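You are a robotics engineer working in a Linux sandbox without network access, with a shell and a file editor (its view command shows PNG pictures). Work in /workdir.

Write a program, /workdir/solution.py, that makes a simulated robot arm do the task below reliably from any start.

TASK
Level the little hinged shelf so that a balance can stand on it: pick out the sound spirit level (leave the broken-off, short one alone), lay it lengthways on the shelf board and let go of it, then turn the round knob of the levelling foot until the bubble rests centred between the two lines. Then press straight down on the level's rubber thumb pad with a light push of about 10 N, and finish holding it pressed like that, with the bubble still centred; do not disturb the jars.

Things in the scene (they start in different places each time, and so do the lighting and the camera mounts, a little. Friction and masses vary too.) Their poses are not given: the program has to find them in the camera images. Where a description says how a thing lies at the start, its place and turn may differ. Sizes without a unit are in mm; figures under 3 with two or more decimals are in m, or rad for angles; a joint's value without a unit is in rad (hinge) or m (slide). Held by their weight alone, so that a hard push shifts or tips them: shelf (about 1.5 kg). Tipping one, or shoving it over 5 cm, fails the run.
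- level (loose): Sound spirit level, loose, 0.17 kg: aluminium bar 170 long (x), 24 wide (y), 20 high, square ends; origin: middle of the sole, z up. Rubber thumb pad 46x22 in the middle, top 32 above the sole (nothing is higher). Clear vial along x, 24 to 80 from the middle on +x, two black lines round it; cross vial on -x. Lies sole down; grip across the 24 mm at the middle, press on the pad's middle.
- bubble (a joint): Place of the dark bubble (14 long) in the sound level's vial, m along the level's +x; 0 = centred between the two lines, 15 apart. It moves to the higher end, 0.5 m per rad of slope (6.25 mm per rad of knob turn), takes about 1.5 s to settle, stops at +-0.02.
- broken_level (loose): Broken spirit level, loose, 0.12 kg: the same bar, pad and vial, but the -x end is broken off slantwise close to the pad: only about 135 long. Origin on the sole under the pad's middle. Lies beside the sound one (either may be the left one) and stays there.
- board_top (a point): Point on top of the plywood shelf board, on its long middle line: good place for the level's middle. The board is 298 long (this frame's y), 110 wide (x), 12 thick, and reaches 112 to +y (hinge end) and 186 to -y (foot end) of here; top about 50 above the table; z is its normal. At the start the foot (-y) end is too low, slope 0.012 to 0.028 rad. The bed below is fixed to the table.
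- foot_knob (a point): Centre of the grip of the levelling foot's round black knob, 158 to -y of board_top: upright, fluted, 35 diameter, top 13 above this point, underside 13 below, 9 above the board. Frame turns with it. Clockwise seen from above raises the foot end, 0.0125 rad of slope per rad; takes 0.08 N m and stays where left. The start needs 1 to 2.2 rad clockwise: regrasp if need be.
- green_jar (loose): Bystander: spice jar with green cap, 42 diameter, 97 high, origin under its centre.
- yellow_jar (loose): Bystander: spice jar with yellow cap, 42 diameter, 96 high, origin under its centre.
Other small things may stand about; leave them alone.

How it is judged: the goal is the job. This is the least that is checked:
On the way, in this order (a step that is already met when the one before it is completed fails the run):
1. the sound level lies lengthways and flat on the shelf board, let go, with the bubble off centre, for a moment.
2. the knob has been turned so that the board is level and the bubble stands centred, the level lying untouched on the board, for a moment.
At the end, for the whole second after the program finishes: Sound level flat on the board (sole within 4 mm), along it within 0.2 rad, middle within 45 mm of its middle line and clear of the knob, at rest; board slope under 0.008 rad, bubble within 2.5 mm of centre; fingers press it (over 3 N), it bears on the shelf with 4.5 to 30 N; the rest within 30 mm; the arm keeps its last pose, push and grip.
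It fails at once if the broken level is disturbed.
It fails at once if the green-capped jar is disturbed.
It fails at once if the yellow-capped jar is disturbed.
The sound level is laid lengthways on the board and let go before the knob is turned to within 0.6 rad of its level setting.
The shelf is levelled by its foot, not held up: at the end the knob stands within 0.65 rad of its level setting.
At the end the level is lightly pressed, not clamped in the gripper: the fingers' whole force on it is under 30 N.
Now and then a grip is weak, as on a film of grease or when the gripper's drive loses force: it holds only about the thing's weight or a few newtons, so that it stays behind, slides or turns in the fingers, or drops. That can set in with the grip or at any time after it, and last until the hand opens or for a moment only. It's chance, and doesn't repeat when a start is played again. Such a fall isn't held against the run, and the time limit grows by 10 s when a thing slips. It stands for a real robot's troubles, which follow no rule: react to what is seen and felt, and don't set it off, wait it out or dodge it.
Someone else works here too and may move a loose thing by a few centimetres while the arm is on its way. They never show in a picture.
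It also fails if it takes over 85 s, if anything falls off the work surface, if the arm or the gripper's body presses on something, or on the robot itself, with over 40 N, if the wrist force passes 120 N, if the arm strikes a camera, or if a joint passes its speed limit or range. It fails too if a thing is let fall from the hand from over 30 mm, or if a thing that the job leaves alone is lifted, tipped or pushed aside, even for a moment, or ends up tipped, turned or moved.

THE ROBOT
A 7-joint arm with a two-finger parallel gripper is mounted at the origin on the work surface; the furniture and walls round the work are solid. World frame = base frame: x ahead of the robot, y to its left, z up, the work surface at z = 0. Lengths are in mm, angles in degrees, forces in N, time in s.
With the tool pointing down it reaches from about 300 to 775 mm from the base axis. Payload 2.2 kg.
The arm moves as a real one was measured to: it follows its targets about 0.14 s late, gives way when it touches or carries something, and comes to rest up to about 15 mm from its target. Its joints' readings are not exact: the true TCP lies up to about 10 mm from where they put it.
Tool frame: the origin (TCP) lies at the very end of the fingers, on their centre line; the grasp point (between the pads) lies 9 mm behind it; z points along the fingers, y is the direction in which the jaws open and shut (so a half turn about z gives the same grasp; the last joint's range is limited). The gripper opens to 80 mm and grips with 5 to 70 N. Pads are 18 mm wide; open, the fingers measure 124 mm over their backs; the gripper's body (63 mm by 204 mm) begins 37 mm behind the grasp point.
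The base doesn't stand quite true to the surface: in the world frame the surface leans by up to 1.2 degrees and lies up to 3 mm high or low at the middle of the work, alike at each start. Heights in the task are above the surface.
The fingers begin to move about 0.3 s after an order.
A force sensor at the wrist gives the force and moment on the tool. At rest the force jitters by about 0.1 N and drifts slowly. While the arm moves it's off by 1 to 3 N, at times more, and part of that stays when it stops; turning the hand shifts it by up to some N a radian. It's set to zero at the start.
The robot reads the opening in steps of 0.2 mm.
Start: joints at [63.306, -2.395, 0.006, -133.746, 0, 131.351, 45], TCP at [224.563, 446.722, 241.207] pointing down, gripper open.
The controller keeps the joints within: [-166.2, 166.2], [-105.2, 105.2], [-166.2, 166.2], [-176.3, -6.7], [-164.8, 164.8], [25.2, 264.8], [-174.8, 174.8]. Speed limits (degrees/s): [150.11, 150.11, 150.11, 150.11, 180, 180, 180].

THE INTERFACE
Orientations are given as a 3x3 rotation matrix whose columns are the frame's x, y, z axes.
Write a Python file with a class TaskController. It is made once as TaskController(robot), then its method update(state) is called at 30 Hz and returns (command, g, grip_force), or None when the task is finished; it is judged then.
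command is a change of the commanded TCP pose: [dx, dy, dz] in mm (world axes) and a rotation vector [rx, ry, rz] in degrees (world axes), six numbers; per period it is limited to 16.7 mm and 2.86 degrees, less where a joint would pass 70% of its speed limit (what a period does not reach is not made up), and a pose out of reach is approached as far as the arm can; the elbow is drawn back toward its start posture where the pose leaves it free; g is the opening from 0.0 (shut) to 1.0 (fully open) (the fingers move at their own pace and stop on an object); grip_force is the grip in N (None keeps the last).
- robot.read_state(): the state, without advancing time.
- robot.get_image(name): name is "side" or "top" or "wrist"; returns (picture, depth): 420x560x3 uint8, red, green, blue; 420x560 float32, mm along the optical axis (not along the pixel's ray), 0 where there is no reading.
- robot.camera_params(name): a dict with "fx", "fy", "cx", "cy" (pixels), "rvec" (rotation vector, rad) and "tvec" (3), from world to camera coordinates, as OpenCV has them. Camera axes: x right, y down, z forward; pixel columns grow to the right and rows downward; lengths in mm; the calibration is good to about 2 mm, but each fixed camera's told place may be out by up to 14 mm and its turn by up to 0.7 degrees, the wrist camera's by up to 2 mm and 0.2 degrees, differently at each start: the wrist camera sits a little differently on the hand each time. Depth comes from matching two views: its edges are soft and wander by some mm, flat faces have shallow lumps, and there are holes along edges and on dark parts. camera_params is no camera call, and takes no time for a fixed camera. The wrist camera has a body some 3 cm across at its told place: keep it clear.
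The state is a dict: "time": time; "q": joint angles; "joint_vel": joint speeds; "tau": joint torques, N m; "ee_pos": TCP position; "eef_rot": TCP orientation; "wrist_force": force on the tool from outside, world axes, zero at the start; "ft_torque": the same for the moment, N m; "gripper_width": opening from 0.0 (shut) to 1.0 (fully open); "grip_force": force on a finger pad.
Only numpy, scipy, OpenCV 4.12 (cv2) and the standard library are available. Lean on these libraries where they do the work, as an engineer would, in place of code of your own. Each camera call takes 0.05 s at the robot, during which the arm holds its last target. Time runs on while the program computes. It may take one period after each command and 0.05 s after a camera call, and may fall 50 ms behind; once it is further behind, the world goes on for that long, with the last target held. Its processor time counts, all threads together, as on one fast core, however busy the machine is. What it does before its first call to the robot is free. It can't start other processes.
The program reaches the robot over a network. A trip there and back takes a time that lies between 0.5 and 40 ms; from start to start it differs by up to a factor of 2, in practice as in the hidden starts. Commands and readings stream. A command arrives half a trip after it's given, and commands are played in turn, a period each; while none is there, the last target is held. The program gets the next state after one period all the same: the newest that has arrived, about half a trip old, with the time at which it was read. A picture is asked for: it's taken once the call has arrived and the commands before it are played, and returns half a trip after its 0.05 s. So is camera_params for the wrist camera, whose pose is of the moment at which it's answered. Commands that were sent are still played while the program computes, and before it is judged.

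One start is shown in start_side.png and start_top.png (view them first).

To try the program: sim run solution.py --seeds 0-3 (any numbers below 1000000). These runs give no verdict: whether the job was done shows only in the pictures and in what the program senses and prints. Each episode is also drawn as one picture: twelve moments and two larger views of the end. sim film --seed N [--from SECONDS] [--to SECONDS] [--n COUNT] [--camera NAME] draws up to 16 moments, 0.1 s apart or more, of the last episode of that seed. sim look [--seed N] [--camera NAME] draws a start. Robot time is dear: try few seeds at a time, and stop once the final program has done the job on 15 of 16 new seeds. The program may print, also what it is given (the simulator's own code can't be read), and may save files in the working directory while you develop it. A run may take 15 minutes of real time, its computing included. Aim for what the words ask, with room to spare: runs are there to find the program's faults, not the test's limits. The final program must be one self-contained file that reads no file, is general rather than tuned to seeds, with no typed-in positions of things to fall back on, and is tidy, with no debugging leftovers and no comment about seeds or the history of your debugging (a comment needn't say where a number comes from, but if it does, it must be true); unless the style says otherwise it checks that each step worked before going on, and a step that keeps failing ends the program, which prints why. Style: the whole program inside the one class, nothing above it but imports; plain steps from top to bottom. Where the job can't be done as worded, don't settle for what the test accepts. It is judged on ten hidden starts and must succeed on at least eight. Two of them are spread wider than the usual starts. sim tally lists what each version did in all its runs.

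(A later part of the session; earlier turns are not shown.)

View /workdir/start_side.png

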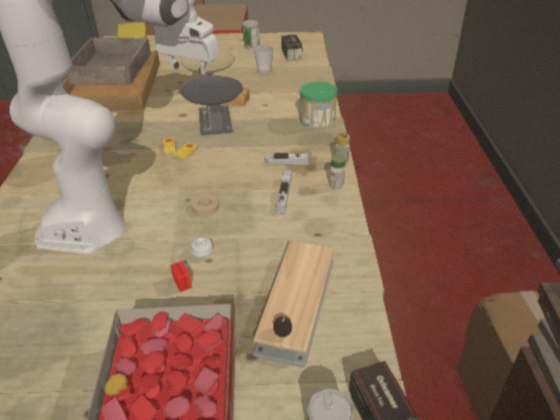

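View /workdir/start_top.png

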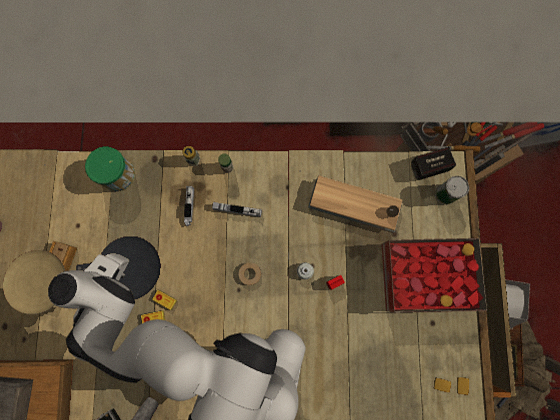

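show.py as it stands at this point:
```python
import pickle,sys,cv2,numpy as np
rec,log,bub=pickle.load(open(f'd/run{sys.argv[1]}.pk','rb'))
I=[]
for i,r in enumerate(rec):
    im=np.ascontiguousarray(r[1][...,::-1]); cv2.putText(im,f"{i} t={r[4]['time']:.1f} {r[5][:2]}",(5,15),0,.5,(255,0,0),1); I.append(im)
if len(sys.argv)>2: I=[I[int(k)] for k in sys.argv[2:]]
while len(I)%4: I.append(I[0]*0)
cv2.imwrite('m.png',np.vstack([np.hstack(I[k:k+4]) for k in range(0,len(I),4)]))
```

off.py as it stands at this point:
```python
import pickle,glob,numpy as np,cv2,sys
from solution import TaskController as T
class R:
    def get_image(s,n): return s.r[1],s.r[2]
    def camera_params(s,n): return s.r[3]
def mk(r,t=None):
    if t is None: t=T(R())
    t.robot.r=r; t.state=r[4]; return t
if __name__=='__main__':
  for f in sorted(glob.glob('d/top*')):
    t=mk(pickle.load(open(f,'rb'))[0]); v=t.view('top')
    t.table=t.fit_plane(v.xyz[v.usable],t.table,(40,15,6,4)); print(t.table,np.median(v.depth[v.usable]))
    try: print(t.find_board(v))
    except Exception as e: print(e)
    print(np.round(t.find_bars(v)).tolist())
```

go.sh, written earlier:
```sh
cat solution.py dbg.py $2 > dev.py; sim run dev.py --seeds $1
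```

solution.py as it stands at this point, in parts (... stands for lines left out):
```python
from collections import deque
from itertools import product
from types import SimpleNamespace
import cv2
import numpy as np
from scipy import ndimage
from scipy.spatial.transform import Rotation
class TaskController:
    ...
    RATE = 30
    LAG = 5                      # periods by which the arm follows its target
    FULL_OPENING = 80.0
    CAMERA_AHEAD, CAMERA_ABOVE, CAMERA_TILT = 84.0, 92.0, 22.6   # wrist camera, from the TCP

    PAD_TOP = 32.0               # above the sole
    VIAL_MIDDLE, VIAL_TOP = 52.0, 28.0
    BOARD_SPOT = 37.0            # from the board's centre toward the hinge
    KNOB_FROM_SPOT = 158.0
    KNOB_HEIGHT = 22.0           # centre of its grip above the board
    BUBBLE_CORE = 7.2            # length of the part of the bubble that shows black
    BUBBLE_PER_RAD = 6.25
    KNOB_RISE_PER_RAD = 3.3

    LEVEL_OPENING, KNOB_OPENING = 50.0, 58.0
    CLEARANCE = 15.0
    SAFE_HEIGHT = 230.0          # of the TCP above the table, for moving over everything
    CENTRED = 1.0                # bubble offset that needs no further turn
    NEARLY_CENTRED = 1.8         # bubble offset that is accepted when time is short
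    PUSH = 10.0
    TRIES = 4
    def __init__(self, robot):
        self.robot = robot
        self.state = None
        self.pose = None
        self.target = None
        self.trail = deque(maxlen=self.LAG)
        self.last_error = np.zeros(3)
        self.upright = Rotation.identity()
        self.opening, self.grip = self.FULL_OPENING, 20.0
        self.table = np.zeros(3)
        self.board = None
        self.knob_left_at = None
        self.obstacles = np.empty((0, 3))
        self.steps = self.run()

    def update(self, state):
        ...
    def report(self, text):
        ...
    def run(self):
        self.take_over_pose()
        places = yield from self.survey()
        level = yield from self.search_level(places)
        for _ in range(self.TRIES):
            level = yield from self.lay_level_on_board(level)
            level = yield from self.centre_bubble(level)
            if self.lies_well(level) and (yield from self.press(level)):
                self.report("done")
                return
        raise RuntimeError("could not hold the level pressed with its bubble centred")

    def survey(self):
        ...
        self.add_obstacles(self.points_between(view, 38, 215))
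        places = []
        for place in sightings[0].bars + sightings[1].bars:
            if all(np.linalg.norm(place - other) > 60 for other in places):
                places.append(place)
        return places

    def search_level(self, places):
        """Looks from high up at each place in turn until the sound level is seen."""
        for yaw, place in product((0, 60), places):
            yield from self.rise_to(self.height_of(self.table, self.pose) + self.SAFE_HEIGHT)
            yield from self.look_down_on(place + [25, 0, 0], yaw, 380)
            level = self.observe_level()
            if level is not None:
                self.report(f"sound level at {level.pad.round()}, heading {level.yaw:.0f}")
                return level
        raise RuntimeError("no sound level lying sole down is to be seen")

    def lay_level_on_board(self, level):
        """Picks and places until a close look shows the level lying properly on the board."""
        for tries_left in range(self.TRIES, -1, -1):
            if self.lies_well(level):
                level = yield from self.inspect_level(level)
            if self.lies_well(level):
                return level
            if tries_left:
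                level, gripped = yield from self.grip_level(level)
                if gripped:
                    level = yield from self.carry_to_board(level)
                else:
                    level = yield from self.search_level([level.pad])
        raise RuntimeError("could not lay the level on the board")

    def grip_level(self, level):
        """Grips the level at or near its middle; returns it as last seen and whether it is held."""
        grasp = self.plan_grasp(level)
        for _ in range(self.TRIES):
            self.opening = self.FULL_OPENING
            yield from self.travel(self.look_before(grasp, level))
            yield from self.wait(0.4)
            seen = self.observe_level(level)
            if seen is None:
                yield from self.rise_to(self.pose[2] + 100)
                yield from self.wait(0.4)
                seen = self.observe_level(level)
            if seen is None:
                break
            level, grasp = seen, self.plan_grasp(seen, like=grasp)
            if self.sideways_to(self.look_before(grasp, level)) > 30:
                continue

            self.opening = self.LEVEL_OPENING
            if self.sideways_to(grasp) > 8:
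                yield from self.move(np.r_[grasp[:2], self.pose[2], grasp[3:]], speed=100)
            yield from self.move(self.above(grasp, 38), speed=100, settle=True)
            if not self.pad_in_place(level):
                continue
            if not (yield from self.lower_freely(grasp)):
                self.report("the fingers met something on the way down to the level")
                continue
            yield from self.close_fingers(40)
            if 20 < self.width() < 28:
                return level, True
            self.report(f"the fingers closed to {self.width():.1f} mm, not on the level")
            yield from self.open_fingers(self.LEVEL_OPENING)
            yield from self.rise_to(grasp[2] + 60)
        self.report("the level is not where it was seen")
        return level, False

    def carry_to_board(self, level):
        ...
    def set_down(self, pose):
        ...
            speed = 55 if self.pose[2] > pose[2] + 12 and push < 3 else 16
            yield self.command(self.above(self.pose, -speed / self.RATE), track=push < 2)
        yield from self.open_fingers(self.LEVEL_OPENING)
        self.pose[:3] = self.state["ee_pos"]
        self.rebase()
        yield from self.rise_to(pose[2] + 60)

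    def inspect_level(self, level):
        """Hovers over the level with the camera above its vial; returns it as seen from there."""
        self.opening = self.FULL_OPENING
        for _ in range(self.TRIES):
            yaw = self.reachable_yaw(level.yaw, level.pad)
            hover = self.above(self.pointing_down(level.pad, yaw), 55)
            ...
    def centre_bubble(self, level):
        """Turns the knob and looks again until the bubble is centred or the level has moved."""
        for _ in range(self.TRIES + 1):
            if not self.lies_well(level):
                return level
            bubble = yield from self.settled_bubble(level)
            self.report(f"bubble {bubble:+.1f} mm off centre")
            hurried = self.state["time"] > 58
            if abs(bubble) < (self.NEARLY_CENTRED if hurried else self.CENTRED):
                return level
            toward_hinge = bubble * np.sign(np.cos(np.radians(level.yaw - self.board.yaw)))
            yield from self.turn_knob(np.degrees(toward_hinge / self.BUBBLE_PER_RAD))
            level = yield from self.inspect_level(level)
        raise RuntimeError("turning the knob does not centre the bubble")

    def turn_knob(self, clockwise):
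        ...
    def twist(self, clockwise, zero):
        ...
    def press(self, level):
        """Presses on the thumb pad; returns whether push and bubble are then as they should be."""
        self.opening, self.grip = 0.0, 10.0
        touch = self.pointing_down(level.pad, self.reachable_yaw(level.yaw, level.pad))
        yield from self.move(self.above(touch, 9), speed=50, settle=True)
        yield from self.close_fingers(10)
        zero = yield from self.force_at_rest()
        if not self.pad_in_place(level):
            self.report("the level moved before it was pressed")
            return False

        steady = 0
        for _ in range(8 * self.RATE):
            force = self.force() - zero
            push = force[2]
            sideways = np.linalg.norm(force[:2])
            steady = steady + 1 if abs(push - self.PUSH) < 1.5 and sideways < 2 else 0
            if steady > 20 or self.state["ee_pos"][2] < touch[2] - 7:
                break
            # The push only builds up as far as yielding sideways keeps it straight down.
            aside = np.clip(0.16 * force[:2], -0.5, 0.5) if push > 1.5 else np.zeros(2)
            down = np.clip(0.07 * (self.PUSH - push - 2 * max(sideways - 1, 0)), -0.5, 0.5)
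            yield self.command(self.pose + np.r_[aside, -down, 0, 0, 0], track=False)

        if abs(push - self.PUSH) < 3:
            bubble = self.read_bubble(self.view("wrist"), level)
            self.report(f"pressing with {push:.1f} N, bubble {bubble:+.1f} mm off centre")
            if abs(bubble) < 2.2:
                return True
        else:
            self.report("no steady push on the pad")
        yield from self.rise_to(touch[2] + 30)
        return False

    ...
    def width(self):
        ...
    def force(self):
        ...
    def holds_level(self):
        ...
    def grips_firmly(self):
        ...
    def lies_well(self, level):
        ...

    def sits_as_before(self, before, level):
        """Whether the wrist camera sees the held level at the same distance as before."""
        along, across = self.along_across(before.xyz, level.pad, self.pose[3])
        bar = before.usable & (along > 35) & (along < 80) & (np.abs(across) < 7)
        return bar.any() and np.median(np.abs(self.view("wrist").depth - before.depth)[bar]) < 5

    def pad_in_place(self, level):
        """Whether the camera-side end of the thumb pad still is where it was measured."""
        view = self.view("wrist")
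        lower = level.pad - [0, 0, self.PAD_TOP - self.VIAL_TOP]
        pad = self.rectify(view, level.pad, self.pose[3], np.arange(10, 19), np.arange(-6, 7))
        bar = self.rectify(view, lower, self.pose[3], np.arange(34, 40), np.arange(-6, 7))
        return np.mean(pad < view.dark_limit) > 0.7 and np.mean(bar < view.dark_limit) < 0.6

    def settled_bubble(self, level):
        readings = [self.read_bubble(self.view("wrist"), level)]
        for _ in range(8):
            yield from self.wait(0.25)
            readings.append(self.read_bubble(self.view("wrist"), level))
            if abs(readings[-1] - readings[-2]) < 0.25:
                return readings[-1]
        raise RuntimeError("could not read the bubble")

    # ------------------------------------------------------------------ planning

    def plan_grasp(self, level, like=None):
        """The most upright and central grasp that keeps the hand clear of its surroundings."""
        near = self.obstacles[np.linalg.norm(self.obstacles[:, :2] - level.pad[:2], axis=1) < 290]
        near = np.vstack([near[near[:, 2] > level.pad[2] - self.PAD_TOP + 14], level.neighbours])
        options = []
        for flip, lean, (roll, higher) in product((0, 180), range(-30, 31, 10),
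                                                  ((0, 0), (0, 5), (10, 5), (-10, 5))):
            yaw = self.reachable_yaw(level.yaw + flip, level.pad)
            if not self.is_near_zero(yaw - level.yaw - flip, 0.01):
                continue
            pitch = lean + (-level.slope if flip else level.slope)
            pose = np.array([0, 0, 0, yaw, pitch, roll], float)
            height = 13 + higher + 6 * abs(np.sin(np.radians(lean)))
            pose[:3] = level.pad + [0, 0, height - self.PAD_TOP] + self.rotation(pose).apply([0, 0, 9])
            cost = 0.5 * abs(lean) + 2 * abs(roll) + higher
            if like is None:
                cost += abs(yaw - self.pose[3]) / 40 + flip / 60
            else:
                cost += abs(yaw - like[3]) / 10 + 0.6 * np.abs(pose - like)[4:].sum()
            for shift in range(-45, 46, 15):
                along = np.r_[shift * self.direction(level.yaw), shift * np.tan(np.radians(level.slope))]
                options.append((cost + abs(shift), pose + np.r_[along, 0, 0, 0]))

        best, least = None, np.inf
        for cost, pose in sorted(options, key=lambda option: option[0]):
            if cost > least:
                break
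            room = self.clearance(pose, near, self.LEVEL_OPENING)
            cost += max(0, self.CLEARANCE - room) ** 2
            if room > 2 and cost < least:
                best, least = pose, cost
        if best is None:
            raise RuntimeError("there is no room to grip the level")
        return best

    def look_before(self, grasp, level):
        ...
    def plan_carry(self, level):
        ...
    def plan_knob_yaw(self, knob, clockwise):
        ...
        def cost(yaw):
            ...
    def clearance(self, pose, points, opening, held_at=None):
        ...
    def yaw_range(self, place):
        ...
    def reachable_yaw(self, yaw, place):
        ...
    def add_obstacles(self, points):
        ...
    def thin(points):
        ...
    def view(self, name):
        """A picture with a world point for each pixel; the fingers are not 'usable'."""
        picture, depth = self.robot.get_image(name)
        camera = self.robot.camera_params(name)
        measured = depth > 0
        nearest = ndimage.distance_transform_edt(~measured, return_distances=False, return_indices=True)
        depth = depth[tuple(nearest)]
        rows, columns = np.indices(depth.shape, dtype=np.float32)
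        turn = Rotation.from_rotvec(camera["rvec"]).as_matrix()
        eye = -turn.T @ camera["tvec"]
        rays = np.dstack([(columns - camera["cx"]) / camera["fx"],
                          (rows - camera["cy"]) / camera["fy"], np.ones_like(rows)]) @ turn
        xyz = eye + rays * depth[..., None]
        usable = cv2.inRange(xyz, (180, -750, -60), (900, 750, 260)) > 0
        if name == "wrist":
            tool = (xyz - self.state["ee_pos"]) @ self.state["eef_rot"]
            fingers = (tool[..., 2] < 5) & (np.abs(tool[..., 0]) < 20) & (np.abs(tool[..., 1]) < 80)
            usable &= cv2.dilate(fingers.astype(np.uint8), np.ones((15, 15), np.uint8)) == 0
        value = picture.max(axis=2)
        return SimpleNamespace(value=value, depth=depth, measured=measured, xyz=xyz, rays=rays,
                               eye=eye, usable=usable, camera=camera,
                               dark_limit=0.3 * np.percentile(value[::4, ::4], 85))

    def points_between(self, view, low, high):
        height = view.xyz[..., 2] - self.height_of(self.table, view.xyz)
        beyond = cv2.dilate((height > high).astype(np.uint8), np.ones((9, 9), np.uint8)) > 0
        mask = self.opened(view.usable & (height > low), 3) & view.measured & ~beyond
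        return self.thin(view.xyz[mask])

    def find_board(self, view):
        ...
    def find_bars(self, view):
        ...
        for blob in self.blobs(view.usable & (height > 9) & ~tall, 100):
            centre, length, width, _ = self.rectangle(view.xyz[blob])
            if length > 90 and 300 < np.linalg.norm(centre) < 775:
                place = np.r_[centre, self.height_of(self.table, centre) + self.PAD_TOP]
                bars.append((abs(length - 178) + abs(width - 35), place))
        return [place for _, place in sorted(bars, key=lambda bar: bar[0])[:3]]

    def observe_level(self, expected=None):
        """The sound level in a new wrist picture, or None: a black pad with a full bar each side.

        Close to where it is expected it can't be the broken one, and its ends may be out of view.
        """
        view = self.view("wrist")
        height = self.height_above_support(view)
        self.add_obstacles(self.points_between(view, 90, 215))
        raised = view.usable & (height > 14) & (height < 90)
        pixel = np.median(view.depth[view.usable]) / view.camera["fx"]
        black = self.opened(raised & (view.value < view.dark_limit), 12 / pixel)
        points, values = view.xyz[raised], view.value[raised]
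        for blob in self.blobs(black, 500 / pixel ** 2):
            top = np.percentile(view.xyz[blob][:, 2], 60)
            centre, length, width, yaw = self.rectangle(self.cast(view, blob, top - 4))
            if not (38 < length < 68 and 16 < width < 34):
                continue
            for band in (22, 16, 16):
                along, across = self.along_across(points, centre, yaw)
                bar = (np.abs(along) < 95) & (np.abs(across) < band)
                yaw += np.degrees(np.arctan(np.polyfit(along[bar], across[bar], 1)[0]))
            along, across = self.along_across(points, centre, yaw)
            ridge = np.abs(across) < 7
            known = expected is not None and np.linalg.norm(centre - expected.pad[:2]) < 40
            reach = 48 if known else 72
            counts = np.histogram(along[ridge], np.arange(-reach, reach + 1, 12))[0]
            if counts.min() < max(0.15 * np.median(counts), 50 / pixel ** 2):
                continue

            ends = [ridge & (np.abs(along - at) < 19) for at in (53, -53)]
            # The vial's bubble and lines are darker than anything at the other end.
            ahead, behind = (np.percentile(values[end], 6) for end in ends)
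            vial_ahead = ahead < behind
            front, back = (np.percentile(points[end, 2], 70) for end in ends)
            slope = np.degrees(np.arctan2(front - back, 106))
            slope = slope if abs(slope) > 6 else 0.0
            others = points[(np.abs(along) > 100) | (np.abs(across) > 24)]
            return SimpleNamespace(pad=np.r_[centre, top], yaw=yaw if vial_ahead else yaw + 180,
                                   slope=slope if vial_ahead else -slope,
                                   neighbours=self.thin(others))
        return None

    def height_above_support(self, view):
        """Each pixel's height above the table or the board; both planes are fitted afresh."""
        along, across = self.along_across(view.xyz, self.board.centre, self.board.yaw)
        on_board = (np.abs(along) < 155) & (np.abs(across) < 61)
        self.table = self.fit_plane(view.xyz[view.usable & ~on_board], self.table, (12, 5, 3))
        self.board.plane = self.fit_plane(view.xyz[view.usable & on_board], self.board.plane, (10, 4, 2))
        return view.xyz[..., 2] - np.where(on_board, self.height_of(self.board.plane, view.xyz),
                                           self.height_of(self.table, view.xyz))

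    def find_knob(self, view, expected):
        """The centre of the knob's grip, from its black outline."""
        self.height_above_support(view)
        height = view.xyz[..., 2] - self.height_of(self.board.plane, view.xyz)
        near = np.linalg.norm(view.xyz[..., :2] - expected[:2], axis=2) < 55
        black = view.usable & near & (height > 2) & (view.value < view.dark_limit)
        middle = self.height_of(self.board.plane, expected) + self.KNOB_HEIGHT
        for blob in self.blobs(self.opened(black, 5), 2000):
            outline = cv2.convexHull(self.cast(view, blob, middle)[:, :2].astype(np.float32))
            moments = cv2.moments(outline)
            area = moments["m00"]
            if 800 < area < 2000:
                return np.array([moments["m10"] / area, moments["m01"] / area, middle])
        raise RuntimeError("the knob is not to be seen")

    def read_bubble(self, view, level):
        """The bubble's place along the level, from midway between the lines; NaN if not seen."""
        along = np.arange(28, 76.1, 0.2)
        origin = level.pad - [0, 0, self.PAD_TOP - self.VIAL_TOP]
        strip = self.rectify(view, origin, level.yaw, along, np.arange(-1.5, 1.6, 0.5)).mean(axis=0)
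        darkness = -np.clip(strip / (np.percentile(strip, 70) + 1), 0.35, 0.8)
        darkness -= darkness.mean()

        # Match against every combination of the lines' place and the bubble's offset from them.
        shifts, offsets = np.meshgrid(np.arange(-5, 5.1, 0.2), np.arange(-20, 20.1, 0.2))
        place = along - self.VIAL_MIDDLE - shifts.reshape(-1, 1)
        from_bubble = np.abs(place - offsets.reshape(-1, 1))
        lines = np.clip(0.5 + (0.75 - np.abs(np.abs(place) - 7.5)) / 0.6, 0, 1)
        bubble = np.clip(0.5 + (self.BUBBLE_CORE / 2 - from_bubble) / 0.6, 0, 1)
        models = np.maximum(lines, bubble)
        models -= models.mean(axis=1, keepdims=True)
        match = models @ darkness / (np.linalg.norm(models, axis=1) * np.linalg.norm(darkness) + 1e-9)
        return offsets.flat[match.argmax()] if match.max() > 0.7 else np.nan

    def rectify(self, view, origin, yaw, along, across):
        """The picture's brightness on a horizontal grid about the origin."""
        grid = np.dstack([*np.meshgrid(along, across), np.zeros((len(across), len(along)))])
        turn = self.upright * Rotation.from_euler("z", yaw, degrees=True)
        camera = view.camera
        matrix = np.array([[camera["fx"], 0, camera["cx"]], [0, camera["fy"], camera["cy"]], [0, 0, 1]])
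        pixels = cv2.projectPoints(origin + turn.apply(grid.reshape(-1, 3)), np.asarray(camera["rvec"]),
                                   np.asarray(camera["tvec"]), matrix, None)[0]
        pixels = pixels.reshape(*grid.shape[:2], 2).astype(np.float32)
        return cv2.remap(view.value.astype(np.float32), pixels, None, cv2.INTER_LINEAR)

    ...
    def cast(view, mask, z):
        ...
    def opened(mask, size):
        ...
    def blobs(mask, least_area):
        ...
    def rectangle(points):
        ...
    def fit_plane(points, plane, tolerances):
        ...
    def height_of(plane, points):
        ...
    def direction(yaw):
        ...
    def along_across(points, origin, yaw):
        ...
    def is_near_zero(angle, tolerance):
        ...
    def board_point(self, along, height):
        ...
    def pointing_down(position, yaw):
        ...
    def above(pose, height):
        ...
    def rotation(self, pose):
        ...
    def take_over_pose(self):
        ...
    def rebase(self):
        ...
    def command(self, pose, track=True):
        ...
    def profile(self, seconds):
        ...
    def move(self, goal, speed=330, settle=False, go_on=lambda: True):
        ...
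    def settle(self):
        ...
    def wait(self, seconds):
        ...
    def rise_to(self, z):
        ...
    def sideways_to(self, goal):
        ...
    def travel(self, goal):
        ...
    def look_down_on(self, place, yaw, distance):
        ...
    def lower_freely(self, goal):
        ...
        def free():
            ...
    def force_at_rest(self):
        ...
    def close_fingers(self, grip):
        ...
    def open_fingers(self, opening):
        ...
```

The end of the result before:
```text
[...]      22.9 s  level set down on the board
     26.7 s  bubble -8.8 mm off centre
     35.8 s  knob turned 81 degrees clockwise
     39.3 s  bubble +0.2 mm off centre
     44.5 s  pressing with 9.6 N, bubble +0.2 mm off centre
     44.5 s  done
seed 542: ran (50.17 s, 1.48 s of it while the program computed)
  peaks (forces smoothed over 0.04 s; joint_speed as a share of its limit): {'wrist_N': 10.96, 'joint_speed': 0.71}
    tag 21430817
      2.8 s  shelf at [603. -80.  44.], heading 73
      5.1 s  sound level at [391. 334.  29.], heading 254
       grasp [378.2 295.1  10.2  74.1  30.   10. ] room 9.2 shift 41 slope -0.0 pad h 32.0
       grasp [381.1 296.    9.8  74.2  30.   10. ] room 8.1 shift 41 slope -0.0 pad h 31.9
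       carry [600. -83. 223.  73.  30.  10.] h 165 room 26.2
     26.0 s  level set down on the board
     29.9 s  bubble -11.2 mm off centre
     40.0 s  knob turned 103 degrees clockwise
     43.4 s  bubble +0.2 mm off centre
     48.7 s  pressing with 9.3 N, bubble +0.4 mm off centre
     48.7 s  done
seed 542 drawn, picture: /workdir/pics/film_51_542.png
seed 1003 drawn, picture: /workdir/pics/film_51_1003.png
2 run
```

```bash
cd /workdir; sim run solution.py --seeds 2000-2007 | tee f1.txt | grep -v printed
```

```text
seed 2000: ran (54.3 s, 0.78 s of it while the program computed)
  peaks (forces smoothed over 0.04 s; joint_speed as a share of its limit): {'wrist_N': 11.43, 'joint_speed': 0.6}; upsets: ['level was moved 18 mm at 12.5 s']
      2.8 s  shelf at [ 465. -102.   45.], heading 89
     11.7 s  sound level at [494. 109.  27.], heading 349
     26.9 s  level set down on the board
     34.2 s  bubble -12.0 mm off centre
     44.3 s  knob turned 110 degrees clockwise
     47.6 s  bubble -0.0 mm off centre
     52.9 s  pressing with 9.3 N, bubble -0.0 mm off centre
     52.9 s  done
seed 2001: ran (43.24 s, 0.83 s of it while the program computed)
  peaks (forces smoothed over 0.04 s; joint_speed as a share of its limit): {'wrist_N': 12.26, 'joint_speed': 0.7}
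      2.8 s  shelf at [ 449. -118.   45.], heading 105
      4.9 s  sound level at [562. 205.  26.], heading 248
     20.8 s  level set down on the board
     24.6 s  bubble -7.6 mm off centre
     33.6 s  knob turned 70 degrees clockwise
     37.0 s  bubble -0.0 mm off centre
     41.8 s  pressing with 9.5 N, bubble +0.2 mm off centre
     41.8 s  done
seed 2002: ran (42.13 s, 0.8 s of it while the program computed)
  peaks (forces smoothed over 0.04 s; joint_speed as a share of its limit): {'wrist_N': 10.51, 'joint_speed': 0.47}
      2.9 s  shelf at [596. -78.  46.], heading 77
      5.2 s  sound level at [465. 367.  28.], heading 21
     20.9 s  level set down on the board
     22.7 s  bubble +8.0 mm off centre
     31.8 s  knob turned 73 degrees clockwise
     35.2 s  bubble -0.4 mm off centre
     40.7 s  pressing with 9.3 N, bubble -0.2 mm off centre
     40.7 s  done
seed 2003: ran (39.73 s, 0.64 s of it while the program computed)
  peaks (forces smoothed over 0.04 s; joint_speed as a share of its limit): {'wrist_N': 16.22, 'joint_speed': 0.56}
      2.9 s  shelf at [ 421. -139.   43.], heading 106
      4.9 s  sound level at [628. 123.  24.], heading 2
     19.9 s  level set down on the board
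     21.7 s  bubble -8.0 mm off centre
     30.2 s  knob turned 73 degrees clockwise
     33.6 s  bubble -0.0 mm off centre
     38.3 s  pressing with 9.3 N, bubble +0.2 mm off centre
     38.3 s  done
seed 2004: ran (45.12 s, 0.84 s of it while the program computed)
  peaks (forces smoothed over 0.04 s; joint_speed as a share of its limit): {'wrist_N': 10.93, 'joint_speed': 0.46}; upsets: ['level was moved 35 mm at 6.2 s']
      3.1 s  shelf at [ 632. -148.   42.], heading 95
      5.4 s  sound level at [556. 262.  25.], heading 299
     22.3 s  level set down on the board
     25.0 s  bubble -12.0 mm off centre
     35.1 s  knob turned 110 degrees clockwise
     38.5 s  bubble +0.2 mm off centre
     43.6 s  pressing with 9.5 N, bubble +0.2 mm off centre
     43.6 s  done
seed 2005: ran (45.16 s, 0.48 s of it while the program computed)
  peaks (forces smoothed over 0.04 s; joint_speed as a share of its limit): {'wrist_N': 11.6, 'joint_speed': 0.48}; upsets: ['level was moved 27 mm at 7.1 s']
      3.2 s  shelf at [ 592. -237.   45.], heading 103
      5.6 s  sound level at [417. 194.  29.], heading 151
     21.7 s  level set down on the board
     25.5 s  bubble +10.0 mm off centre
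     34.8 s  knob turned 92 degrees clockwise
     38.3 s  bubble -0.2 mm off centre
     43.7 s  pressing with 9.6 N, bubble -0.2 mm off centre
     43.7 s  done
seed 2006: ran (45.48 s, 0.62 s of it while the program computed)
  peaks (forces smoothed over 0.04 s; joint_speed as a share of its limit): {'wrist_N': 10.49, 'joint_speed': 0.6}; upsets: ['level was moved 24 mm at 5.8 s']
      3.0 s  shelf at [637. -70.  44.], heading 84
      4.9 s  sound level at [518. 214.  27.], heading 249
     21.4 s  level set down on the board
     25.2 s  bubble -9.6 mm off centre
     34.8 s  knob turned 88 degrees clockwise
     38.2 s  bubble -0.0 mm off centre
     44.1 s  pressing with 9.3 N, bubble -0.0 mm off centre
     44.1 s  done
seed 2007: ran (40.62 s, 0.32 s of it while the program computed)
  peaks (forces smoothed over 0.04 s; joint_speed as a share of its limit): {'wrist_N': 11.76, 'joint_speed': 0.52}; upsets: ['level was moved 34 mm at 5.3 s']
      2.7 s  shelf at [469. -99.  44.], heading 95
      4.6 s  sound level at [449. 225.  27.], heading 344
     20.6 s  level set down on the board
     22.1 s  bubble -8.2 mm off centre
     31.1 s  knob turned 75 degrees clockwise
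     34.4 s  bubble +0.2 mm off centre
     39.3 s  pressing with 9.2 N, bubble +0.4 mm off centre
     39.3 s  done
seed 2000 drawn, picture: /workdir/pics/film_59_2000.png
seed 2001 drawn, picture: /workdir/pics/film_59_2001.png
seed 2002 drawn, picture: /workdir/pics/film_59_2002.png
seed 2003 drawn, picture: /workdir/pics/film_59_2003.png
seed 2004 drawn, picture: /workdir/pics/film_59_2004.png
seed 2005 drawn, picture: /workdir/pics/film_59_2005.png
seed 2006 drawn, picture: /workdir/pics/film_59_2006.png
seed 2007 drawn, picture: /workdir/pics/film_59_2007.png
8 run
```

```bash
cd /workdir; cat > stop.py <<'E'
_V=TaskController.update
def _v(s,st):
    if st['time']>35: s.steps=iter(())
    return _V(s,st)
TaskController.update=_v
E
sh go.sh 2000 stop.py | tee o.txt | grep -v printed; python3 show.py $(grep tag o.txt | awk '{print $2}')
```

View /workdir/m.png

```text
seed 2000: ran (36.32 s, 0.68 s of it while the program computed)
  peaks (forces smoothed over 0.04 s; joint_speed as a share of its limit): {'wrist_N': 6.17, 'joint_speed': 0.6}; upsets: ['level was moved 18 mm at 12.5 s']
    tag 21593525
      2.8 s  shelf at [ 465. -102.   45.], heading 89
     11.7 s  sound level at [495. 110.  27.], heading 349
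       grasp [494.1 108.1   4.6 -10.7   0.  -10. ] room 11.6 shift -0 slope -0.0 pad h 32.0
       grasp [509.  105.9   6.  -11.1   0.  -10. ] room 13.2 shift 0 slope 0.0 pad h 32.3
       carry [464. -65.  83. -91.   0. -10.] h 26 room 23.2
     27.0 s  level set down on the board
     34.4 s  bubble -12.0 mm off centre
seed 2000 drawn, picture: /workdir/pics/film_60_2000.png
1 run
```

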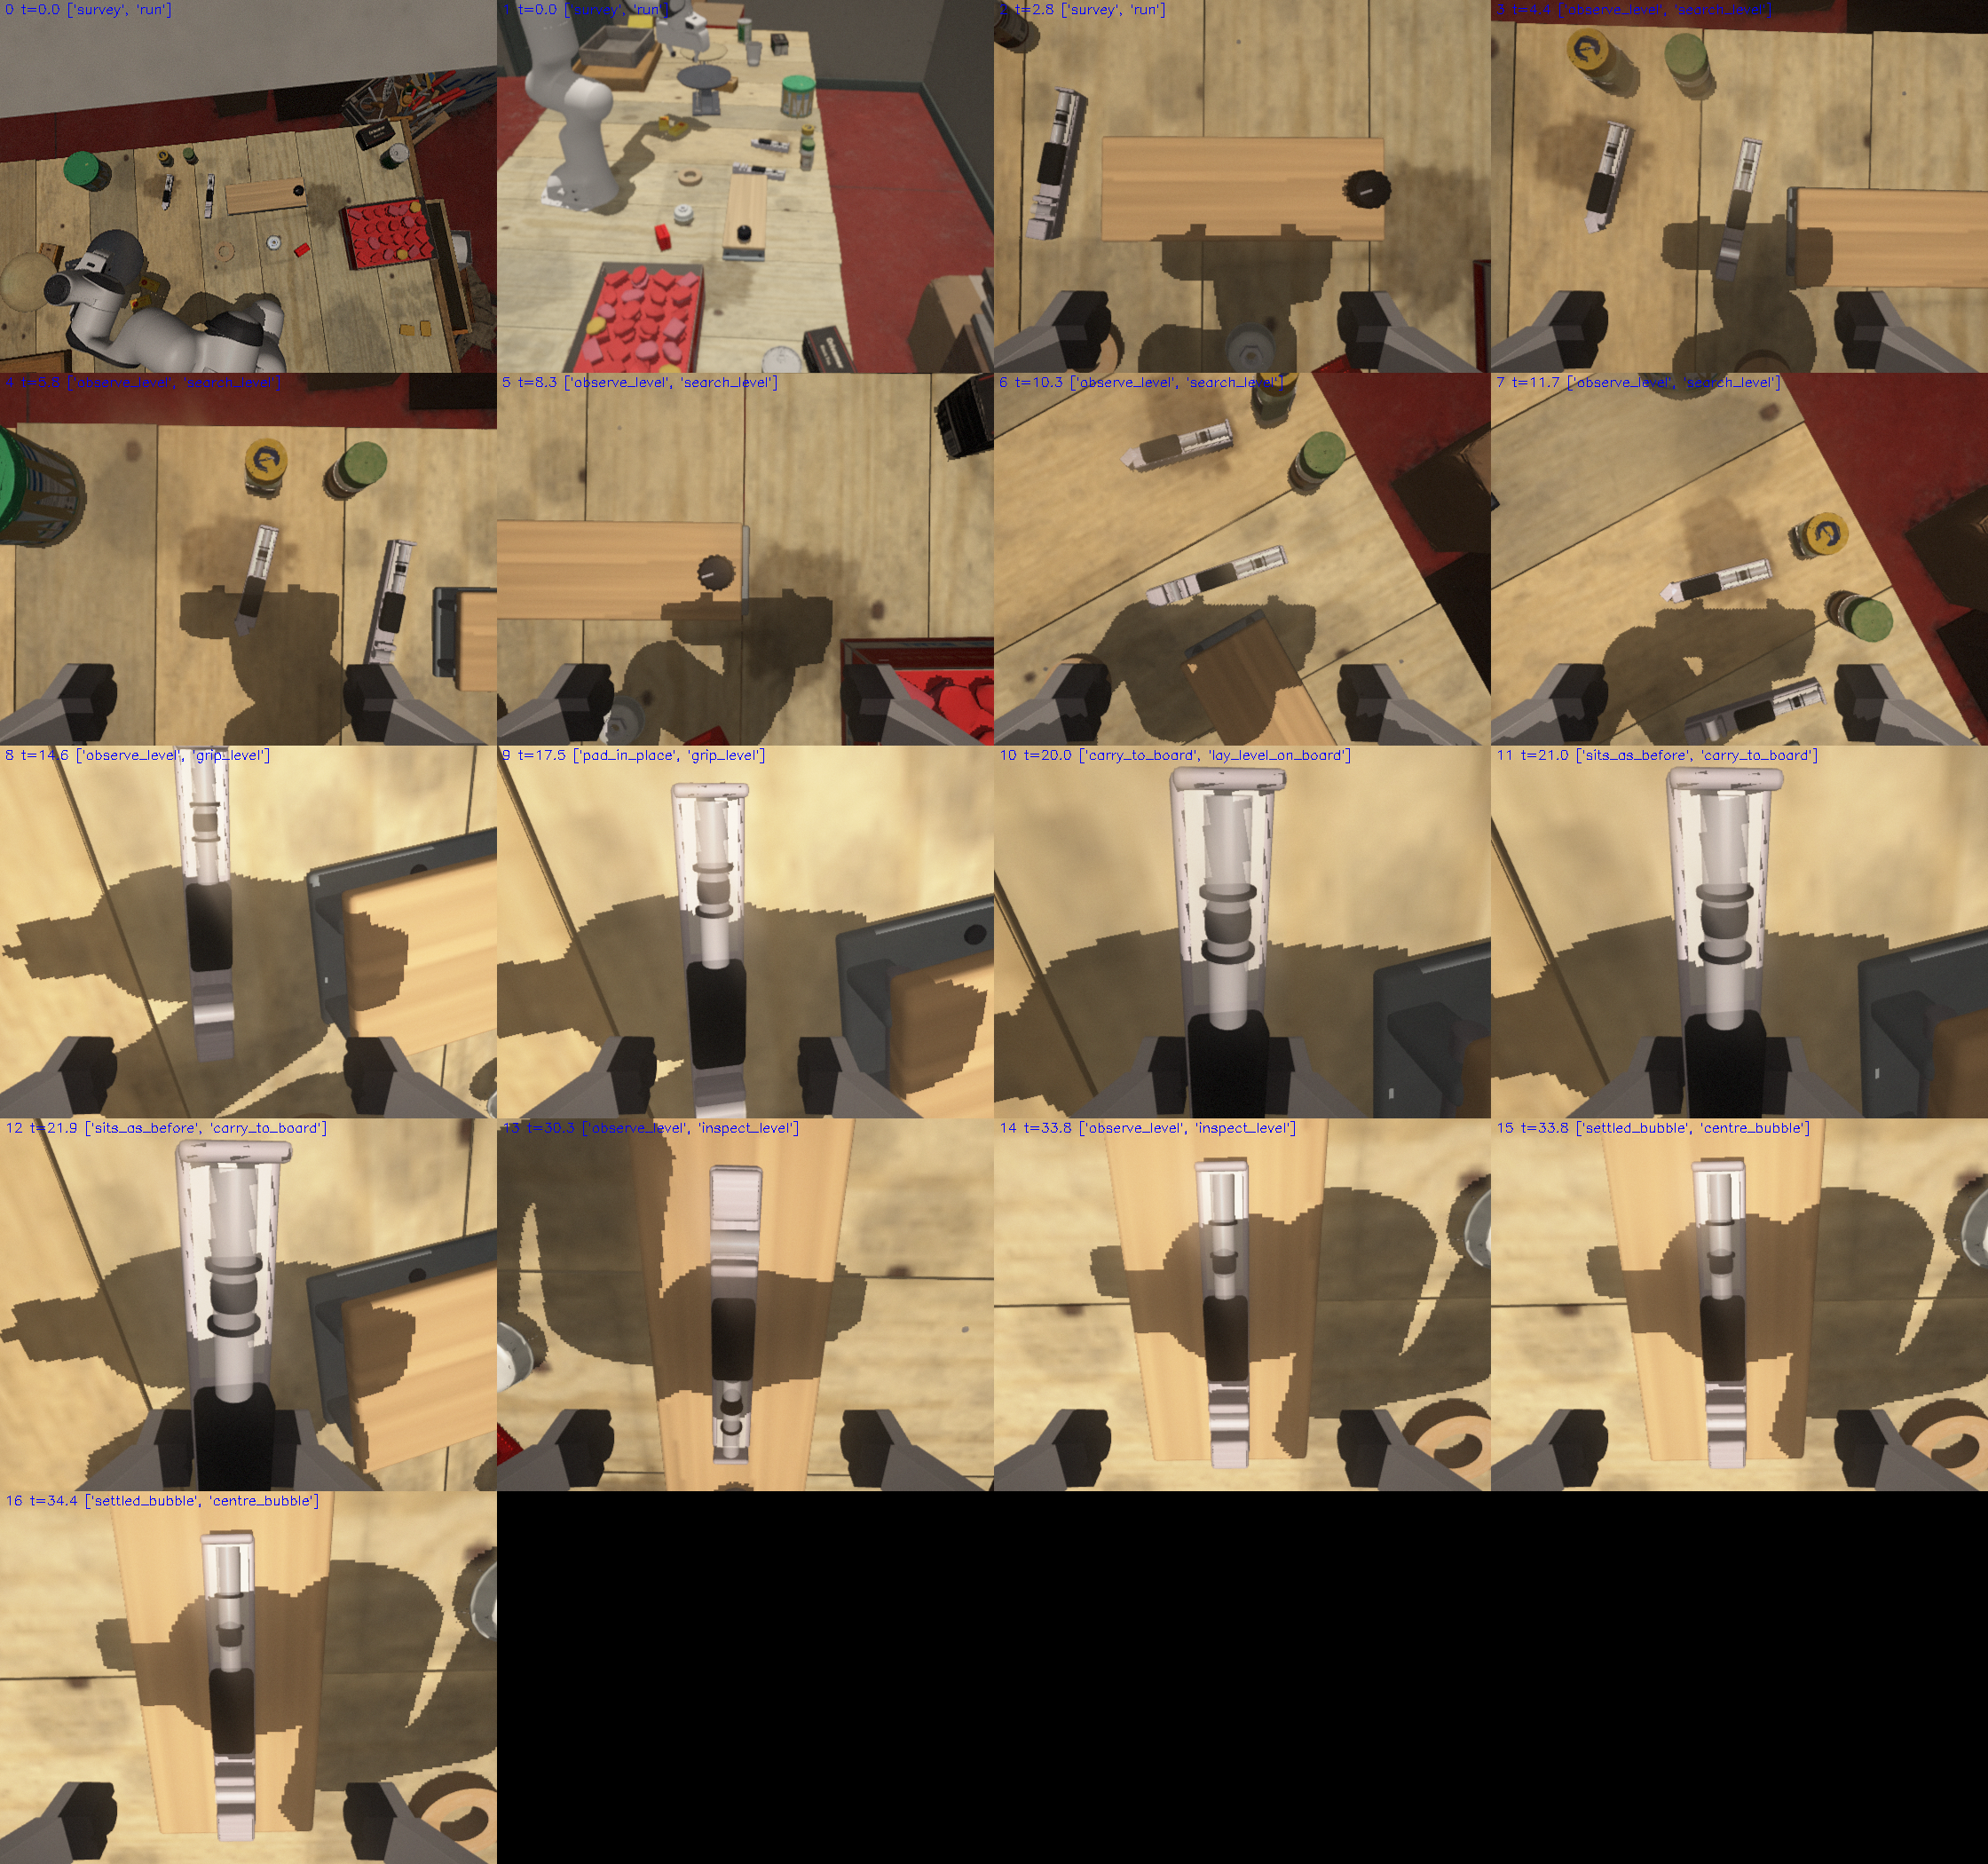

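```bash
cd /workdir; cp solution.py old.py; python3 - <<'E'
exec(open('ed.py').read())
between("    def pad_in_place","    def settled_bubble",'''    def pad_in_place(self, level):
        """Whether the step at the camera-side end of the thumb pad still is where it was."""
        view = self.view("wrist")
        along, across = self.along_across(view.xyz, level.pad, self.pose[3])
        rise = np.tan(np.radians(level.slope)) * np.cos(np.radians(self.pose[3] - level.yaw))
        below = level.pad[2] + along * rise - view.xyz[..., 2]
        pad = below[view.usable & (np.abs(along - 13) < 5) & (np.abs(across) < 6)]
        bar = below[view.usable & (np.abs(along - 31) < 4) & (np.abs(across) < 10)]
        return pad.size > 0 and bar.size > 0 and np.median(pad) < 7 and np.median(bar) > np.median(pad) + 3

''')
between("    def observe_level","    def height_above_support",'''    def observe_level(self, expected=None):
        """The sound level in a new wrist picture, or None: a pad with a full bar on each side.

        Close to where it is expected it can't be the broken one, and its ends may be out of view.
        """
        view = self.view("wrist")
        height = self.height_above_support(view)
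        self.add_obstacles(self.points_between(view, 90, 215))
        raised = view.usable & (height > 14) & (height < 90)
        pixel = np.median(view.depth[view.usable]) / view.camera["fx"]
        points = view.xyz[raised]
        for centre, yaw in self.possible_pads(view, raised, pixel):
            for band in (22, 16, 16):
                along, across = self.along_across(points, centre, yaw)
                bar = (np.abs(along) < 95) & (np.abs(across) < band)
                yaw += np.degrees(np.arctan(np.polyfit(along[bar], across[bar], 1)[0]))
            along, across = self.along_across(points, centre, yaw)
            ridge = np.abs(across) < 7
            known = expected is not None and np.linalg.norm(centre - expected.pad[:2]) < 40
            reach = 48 if known else 72
            counts = np.histogram(along[ridge], np.arange(-reach, reach + 1, 12))[0]
            if counts.min() < max(0.15 * np.median(counts), 50 / pixel ** 2):
                continue

            front, top, back = (np.percentile(points[ridge & (np.abs(along - at) < 19), 2], 65)
                                for at in (53, 0, -53))
            slope = np.degrees(np.arctan2(front - back, 106))
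            slope = slope if abs(slope) > 6 else 0.0
            pad = np.r_[centre, top]
            ahead, behind = (self.match_vial(view, pad, yaw + flip)[1] for flip in (0, 180))
            if known:
                ahead += 0.2 * np.cos(np.radians(yaw - expected.yaw))
            if behind > ahead:
                yaw, slope = yaw + 180, -slope
            others = points[(np.abs(along) > 100) | (np.abs(across) > 24)]
            return SimpleNamespace(pad=pad, yaw=yaw, slope=slope, neighbours=self.thin(others))
        return None

    def possible_pads(self, view, raised, pixel):
        """Centres and headings of pad-sized black patches and, in case of glare, of whole bars."""
        black = raised & (view.value < 0.3 * np.percentile(view.value[::4, ::4], 85))
        for blob in self.blobs(self.opened(black, 12 / pixel), 500 / pixel ** 2):
            middle = np.median(view.xyz[blob][:, 2]) - 4
            centre, length, width, yaw = self.rectangle(self.cast(view, blob, middle))
            if 44 < length < 68 and 18 < width < 34:
                yield centre, yaw
        for blob in self.blobs(self.opened(raised, 8 / pixel), 2500 / pixel ** 2):
            centre, length, width, yaw = self.rectangle(view.xyz[blob])
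            if 160 < length < 190 and width < 42:
                yield centre, yaw

''')
between("    def find_knob","    def rectify",'''    def find_knob(self, view, expected):
        """The centre of the knob's grip, from the outline of its top."""
        self.height_above_support(view)
        height = view.xyz[..., 2] - self.height_of(self.board.plane, view.xyz)
        near = np.linalg.norm(view.xyz[..., :2] - expected[:2], axis=2) < 45
        middle = self.height_of(self.board.plane, expected) + self.KNOB_HEIGHT
        for blob in self.blobs(self.opened(view.usable & near & (height > self.KNOB_HEIGHT), 9), 2000):
            moments = cv2.moments(cv2.convexHull(view.xyz[blob][:, :2].astype(np.float32)))
            area = moments["m00"]
            if 750 < area < 1600:
                return np.array([moments["m10"] / area, moments["m01"] / area, middle])
        raise RuntimeError("the knob is not to be seen")

    def read_bubble(self, level):
        """The bubble's place along the level, from midway between the lines; NaN if not seen."""
        offset, match = self.match_vial(self.view("wrist"), level.pad, level.yaw)
        return offset if match > 0.7 else np.nan

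    def match_vial(self, view, pad, yaw):
        """The bubble offset that best explains the vial's dark marks, and how well (up to 1)."""
        origin = pad - [0, 0, self.PAD_TOP - self.VIAL_TOP]
        strip = self.rectify(view, origin, yaw, self.VIAL_SAMPLES, np.arange(-1.5, 1.6, 0.5)).mean(axis=0)
        darkness = np.clip(1 - (strip + 1) / (ndimage.grey_closing(strip, 81) + 1), 0.15, 0.65)
        darkness -= darkness.mean()
        match = self.vial_patterns @ darkness / (np.linalg.norm(darkness) + 1e-6)
        return self.vial_offsets[match.argmax()], match.max()

    def make_vial_patterns(self):
        """The vial's darkness for every place of the lines and offset of the bubble from them."""
        shifts, offsets = np.meshgrid(np.arange(-5, 5.1, 0.2), np.arange(-20, 20.1, 0.2))
        place = self.VIAL_SAMPLES - self.VIAL_MIDDLE - shifts.reshape(-1, 1)
        inside_line = 0.75 - np.abs(np.abs(place) - 7.5)
        inside_bubble = self.BUBBLE_CORE / 2 - np.abs(place - offsets.reshape(-1, 1))
        patterns = np.clip(0.5 + np.maximum(inside_line, inside_bubble) / 0.6, 0, 1)
        patterns -= patterns.mean(axis=1, keepdims=True)
        return offsets.ravel(), patterns / np.linalg.norm(patterns, axis=1, keepdims=True)

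''')
s=s.replace('self.read_bubble(self.view("wrist"), level)','self.read_bubble(level)')
rep("    BOARD_SPOT =","    VIAL_SAMPLES = np.arange(26, 78.1, 0.2)\n    BOARD_SPOT =")
rep("        self.steps = self.run()","        self.vial_offsets, self.vial_patterns = self.make_vial_patterns()\n        self.steps = self.run()")
between("        value = picture.max(axis=2)","    def points_between",'''        return SimpleNamespace(value=picture.max(axis=2), depth=depth, measured=measured, xyz=xyz,
                               rays=rays, eye=eye, usable=usable, camera=camera)

''')
rep("for yaw, place in product((0, 60), places):","for place, aside in product(places, ([25, 0, 0], [-20, 70, 0])):")
rep("place + [25, 0, 0], yaw, 380","place + aside, 0, 380")
save()
s=open('dbg.py').read()
between("    def read_bubble","    def plan_grasp","")
open('dbg.py','w').write(s)
E
cat > ev.py <<'E'
import pickle,glob,numpy as np,cv2,sys,io,contextlib,copy
from off import R,mk
import solution,old
from types import SimpleNamespace as NS
np.set_printoptions(suppress=True,precision=1)
rng=np.random.default_rng(0)
def haze(r,c):
    v,u=np.mgrid[:420,:560]; a=0.6*np.exp(-((u-c[0])**2+(v-c[1])**2)/2/80**2)[...,None]
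    return [r[0],(r[1]*(1-a)+a*np.array([245,225,185])).astype('u1'),*r[2:]]
S={k:[] for k in 'pad yaw flip miss hpad hflip hmiss knob pip bub hbub'.split()}
for f in sorted(glob.glob('d/run*')):
    rec,log,bub=pickle.load(open(f,'rb'))
    if len(rec)<4 or rec[1][0]!='side': continue
    ts=[]
    for M in (old,solution):
        t=mk(rec[0],M.TaskController(R())); seq=iter(rec[:3]); t.take_over_pose(); t.report=lambda x:0
        gi=t.robot.get_image
        def g(n,t=t,seq=seq): mk(next(seq),t); return t.robot.r[1],t.robot.r[2]
        t.robot.get_image=g
        for _ in t.survey(): pass
        del t.robot.get_image; t.add_obstacles=lambda p:0; ts.append(t)
    o,n=ts; L=None
    for i,r in enumerate(rec[3:],3):
        w=r[5]; mk(r,o); mk(r,n); pose=min(log,key=lambda l:abs(l[0]['time']-r[4]['time']))[1]; o.pose=n.pose=pose
        if w[0]=='observe_level':
            e=None if w[1]=='search_level' else L
            if w[1]=='inspect_level':
                e=NS(pad=o.board_point(37,32),yaw=pose[3])
            a=o.observe_level(e); b=n.observe_level(e); mk(haze(r,(280+rng.normal()*30,rng.uniform(100,330))),n); c=n.observe_level(e)
            if (a is None)!=(b is None): print(f,i,w[1],'old',a is not None,'new',b is not None)
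            if a and b:
                S['pad'].append(b.pad-a.pad); d=(b.yaw-a.yaw+180)%360-180
                if abs(d)>90: print(f,i,w[1],'FLIP new',round(b.yaw),'old',round(a.yaw))
            if b:
                if c is None: S['hmiss'].append((i,w[1]))
                else:
                    S['hpad'].append(c.pad-b.pad)
                    if abs((c.yaw-b.yaw+180)%360-180)>90: print(f,i,w[1],'haze flip')
            L=b or L
        elif w[0]=='pad_in_place':
            ok=n.pad_in_place(L); sh=[]
            for d in ((20,0),(-20,0),(0,15),(0,-25)):
                y=np.radians(L.yaw); M=copy.copy(L); M.pad=L.pad+np.r_[d[0]*np.cos(y)-d[1]*np.sin(y),d[0]*np.sin(y)+d[1]*np.cos(y),0]; sh.append(bool(n.pad_in_place(M)))
            S['pip'].append([bool(ok)]+sh)
            if not ok: print(f,i,'pad not in place',pose)
        elif w[0]=='turn_knob':
            k=o.board_point(37-158,22); d=n.find_knob(n.view('wrist'),k)-o.find_knob(o.view('wrist'),k); S['knob'].append(n.along_across(d,[0,0],pose[3]))
        elif w[0] in('settled_bubble','press'):
            a=o.read_bubble(o.view('wrist'),L); b=n.match_vial(n.view('wrist'),L.pad,L.yaw); mk(haze(r,(280,rng.uniform(80,220))),n); c=n.match_vial(n.view('wrist'),L.pad,L.yaw)
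            S['bub'].append((b[0]-a,b[1],c[0]-b[0],c[1]))
for k in ('pad','hpad','knob'): A=np.array(S[k]); print(k,len(A),A.mean(0),A.std(0),abs(A).max(0))
print('haze misses',S['hmiss']); print('pip',len(S['pip']),np.sum(S['pip'],0))
A=np.array(S['bub']); print('bub',len(A),np.round(np.nanmin(A,0),2).tolist(),np.round(np.nanmax(A,0),2).tolist())
E
python3 ev.py
```

```text
d/run20371741.pk 3 search_level haze flip
d/run20907046.pk 19 inspect_level haze flip
d/run20907075.pk 15 inspect_level haze flip
d/run20907075.pk 19 inspect_level haze flip
d/run20966825.pk 13 grip_level old True new False
d/run20966845.pk 9 inspect_level haze flip
d/run20966845.pk 13 inspect_level haze flip
d/run21593525.pk 3 search_level old False new True
d/run21593525.pk 5 search_level old False new True
d/run21593525.pk 6 search_level old False new True
d/run21593525.pk 6 search_level haze flip
d/run21593525.pk 8 grip_level FLIP new 349 old 169
d/run21593525.pk 9 pad not in place [509.  105.9  44.  -11.1  -0.  -10. ]
pad 91 [-0.1 -0.   0.3] [0.7 0.1 0.2] [6.6 0.7 1.8]
hpad 70 [-0.6 -1.8 -0. ] [1.9 3.9 0. ] [12.5  9.   0.1]
knob 14 [-0.9  0. ] [0.4 0.2] [1.5 0.4]
haze misses [(4, 'grip_level'), (9, 'grip_level'), (8, 'inspect_level'), (12, 'inspect_level'), (8, 'inspect_level'), (12, 'inspect_level'), (12, 'inspect_level'), (16, 'inspect_level'), (4, 'grip_level'), (9, 'search_level'), (9, 'search_level'), (4, 'grip_level'), (4, 'grip_level'), (4, 'grip_level'), (4, 'grip_level'), (12, 'inspect_level'), (16, 'inspect_level'), (5, 'grip_level'), (10, 'inspect_level'), (14, 'inspect_level'), (9, 'inspect_level'), (13, 'inspect_level'), (13, 'inspect_level'), (14, 'inspect_level')]
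pip 38 [37  0  0  0  0]
bub 72 [-0.2, 0.95, -0.2, 0.9] [0.2, 0.99, 0.6, 1.0]
```

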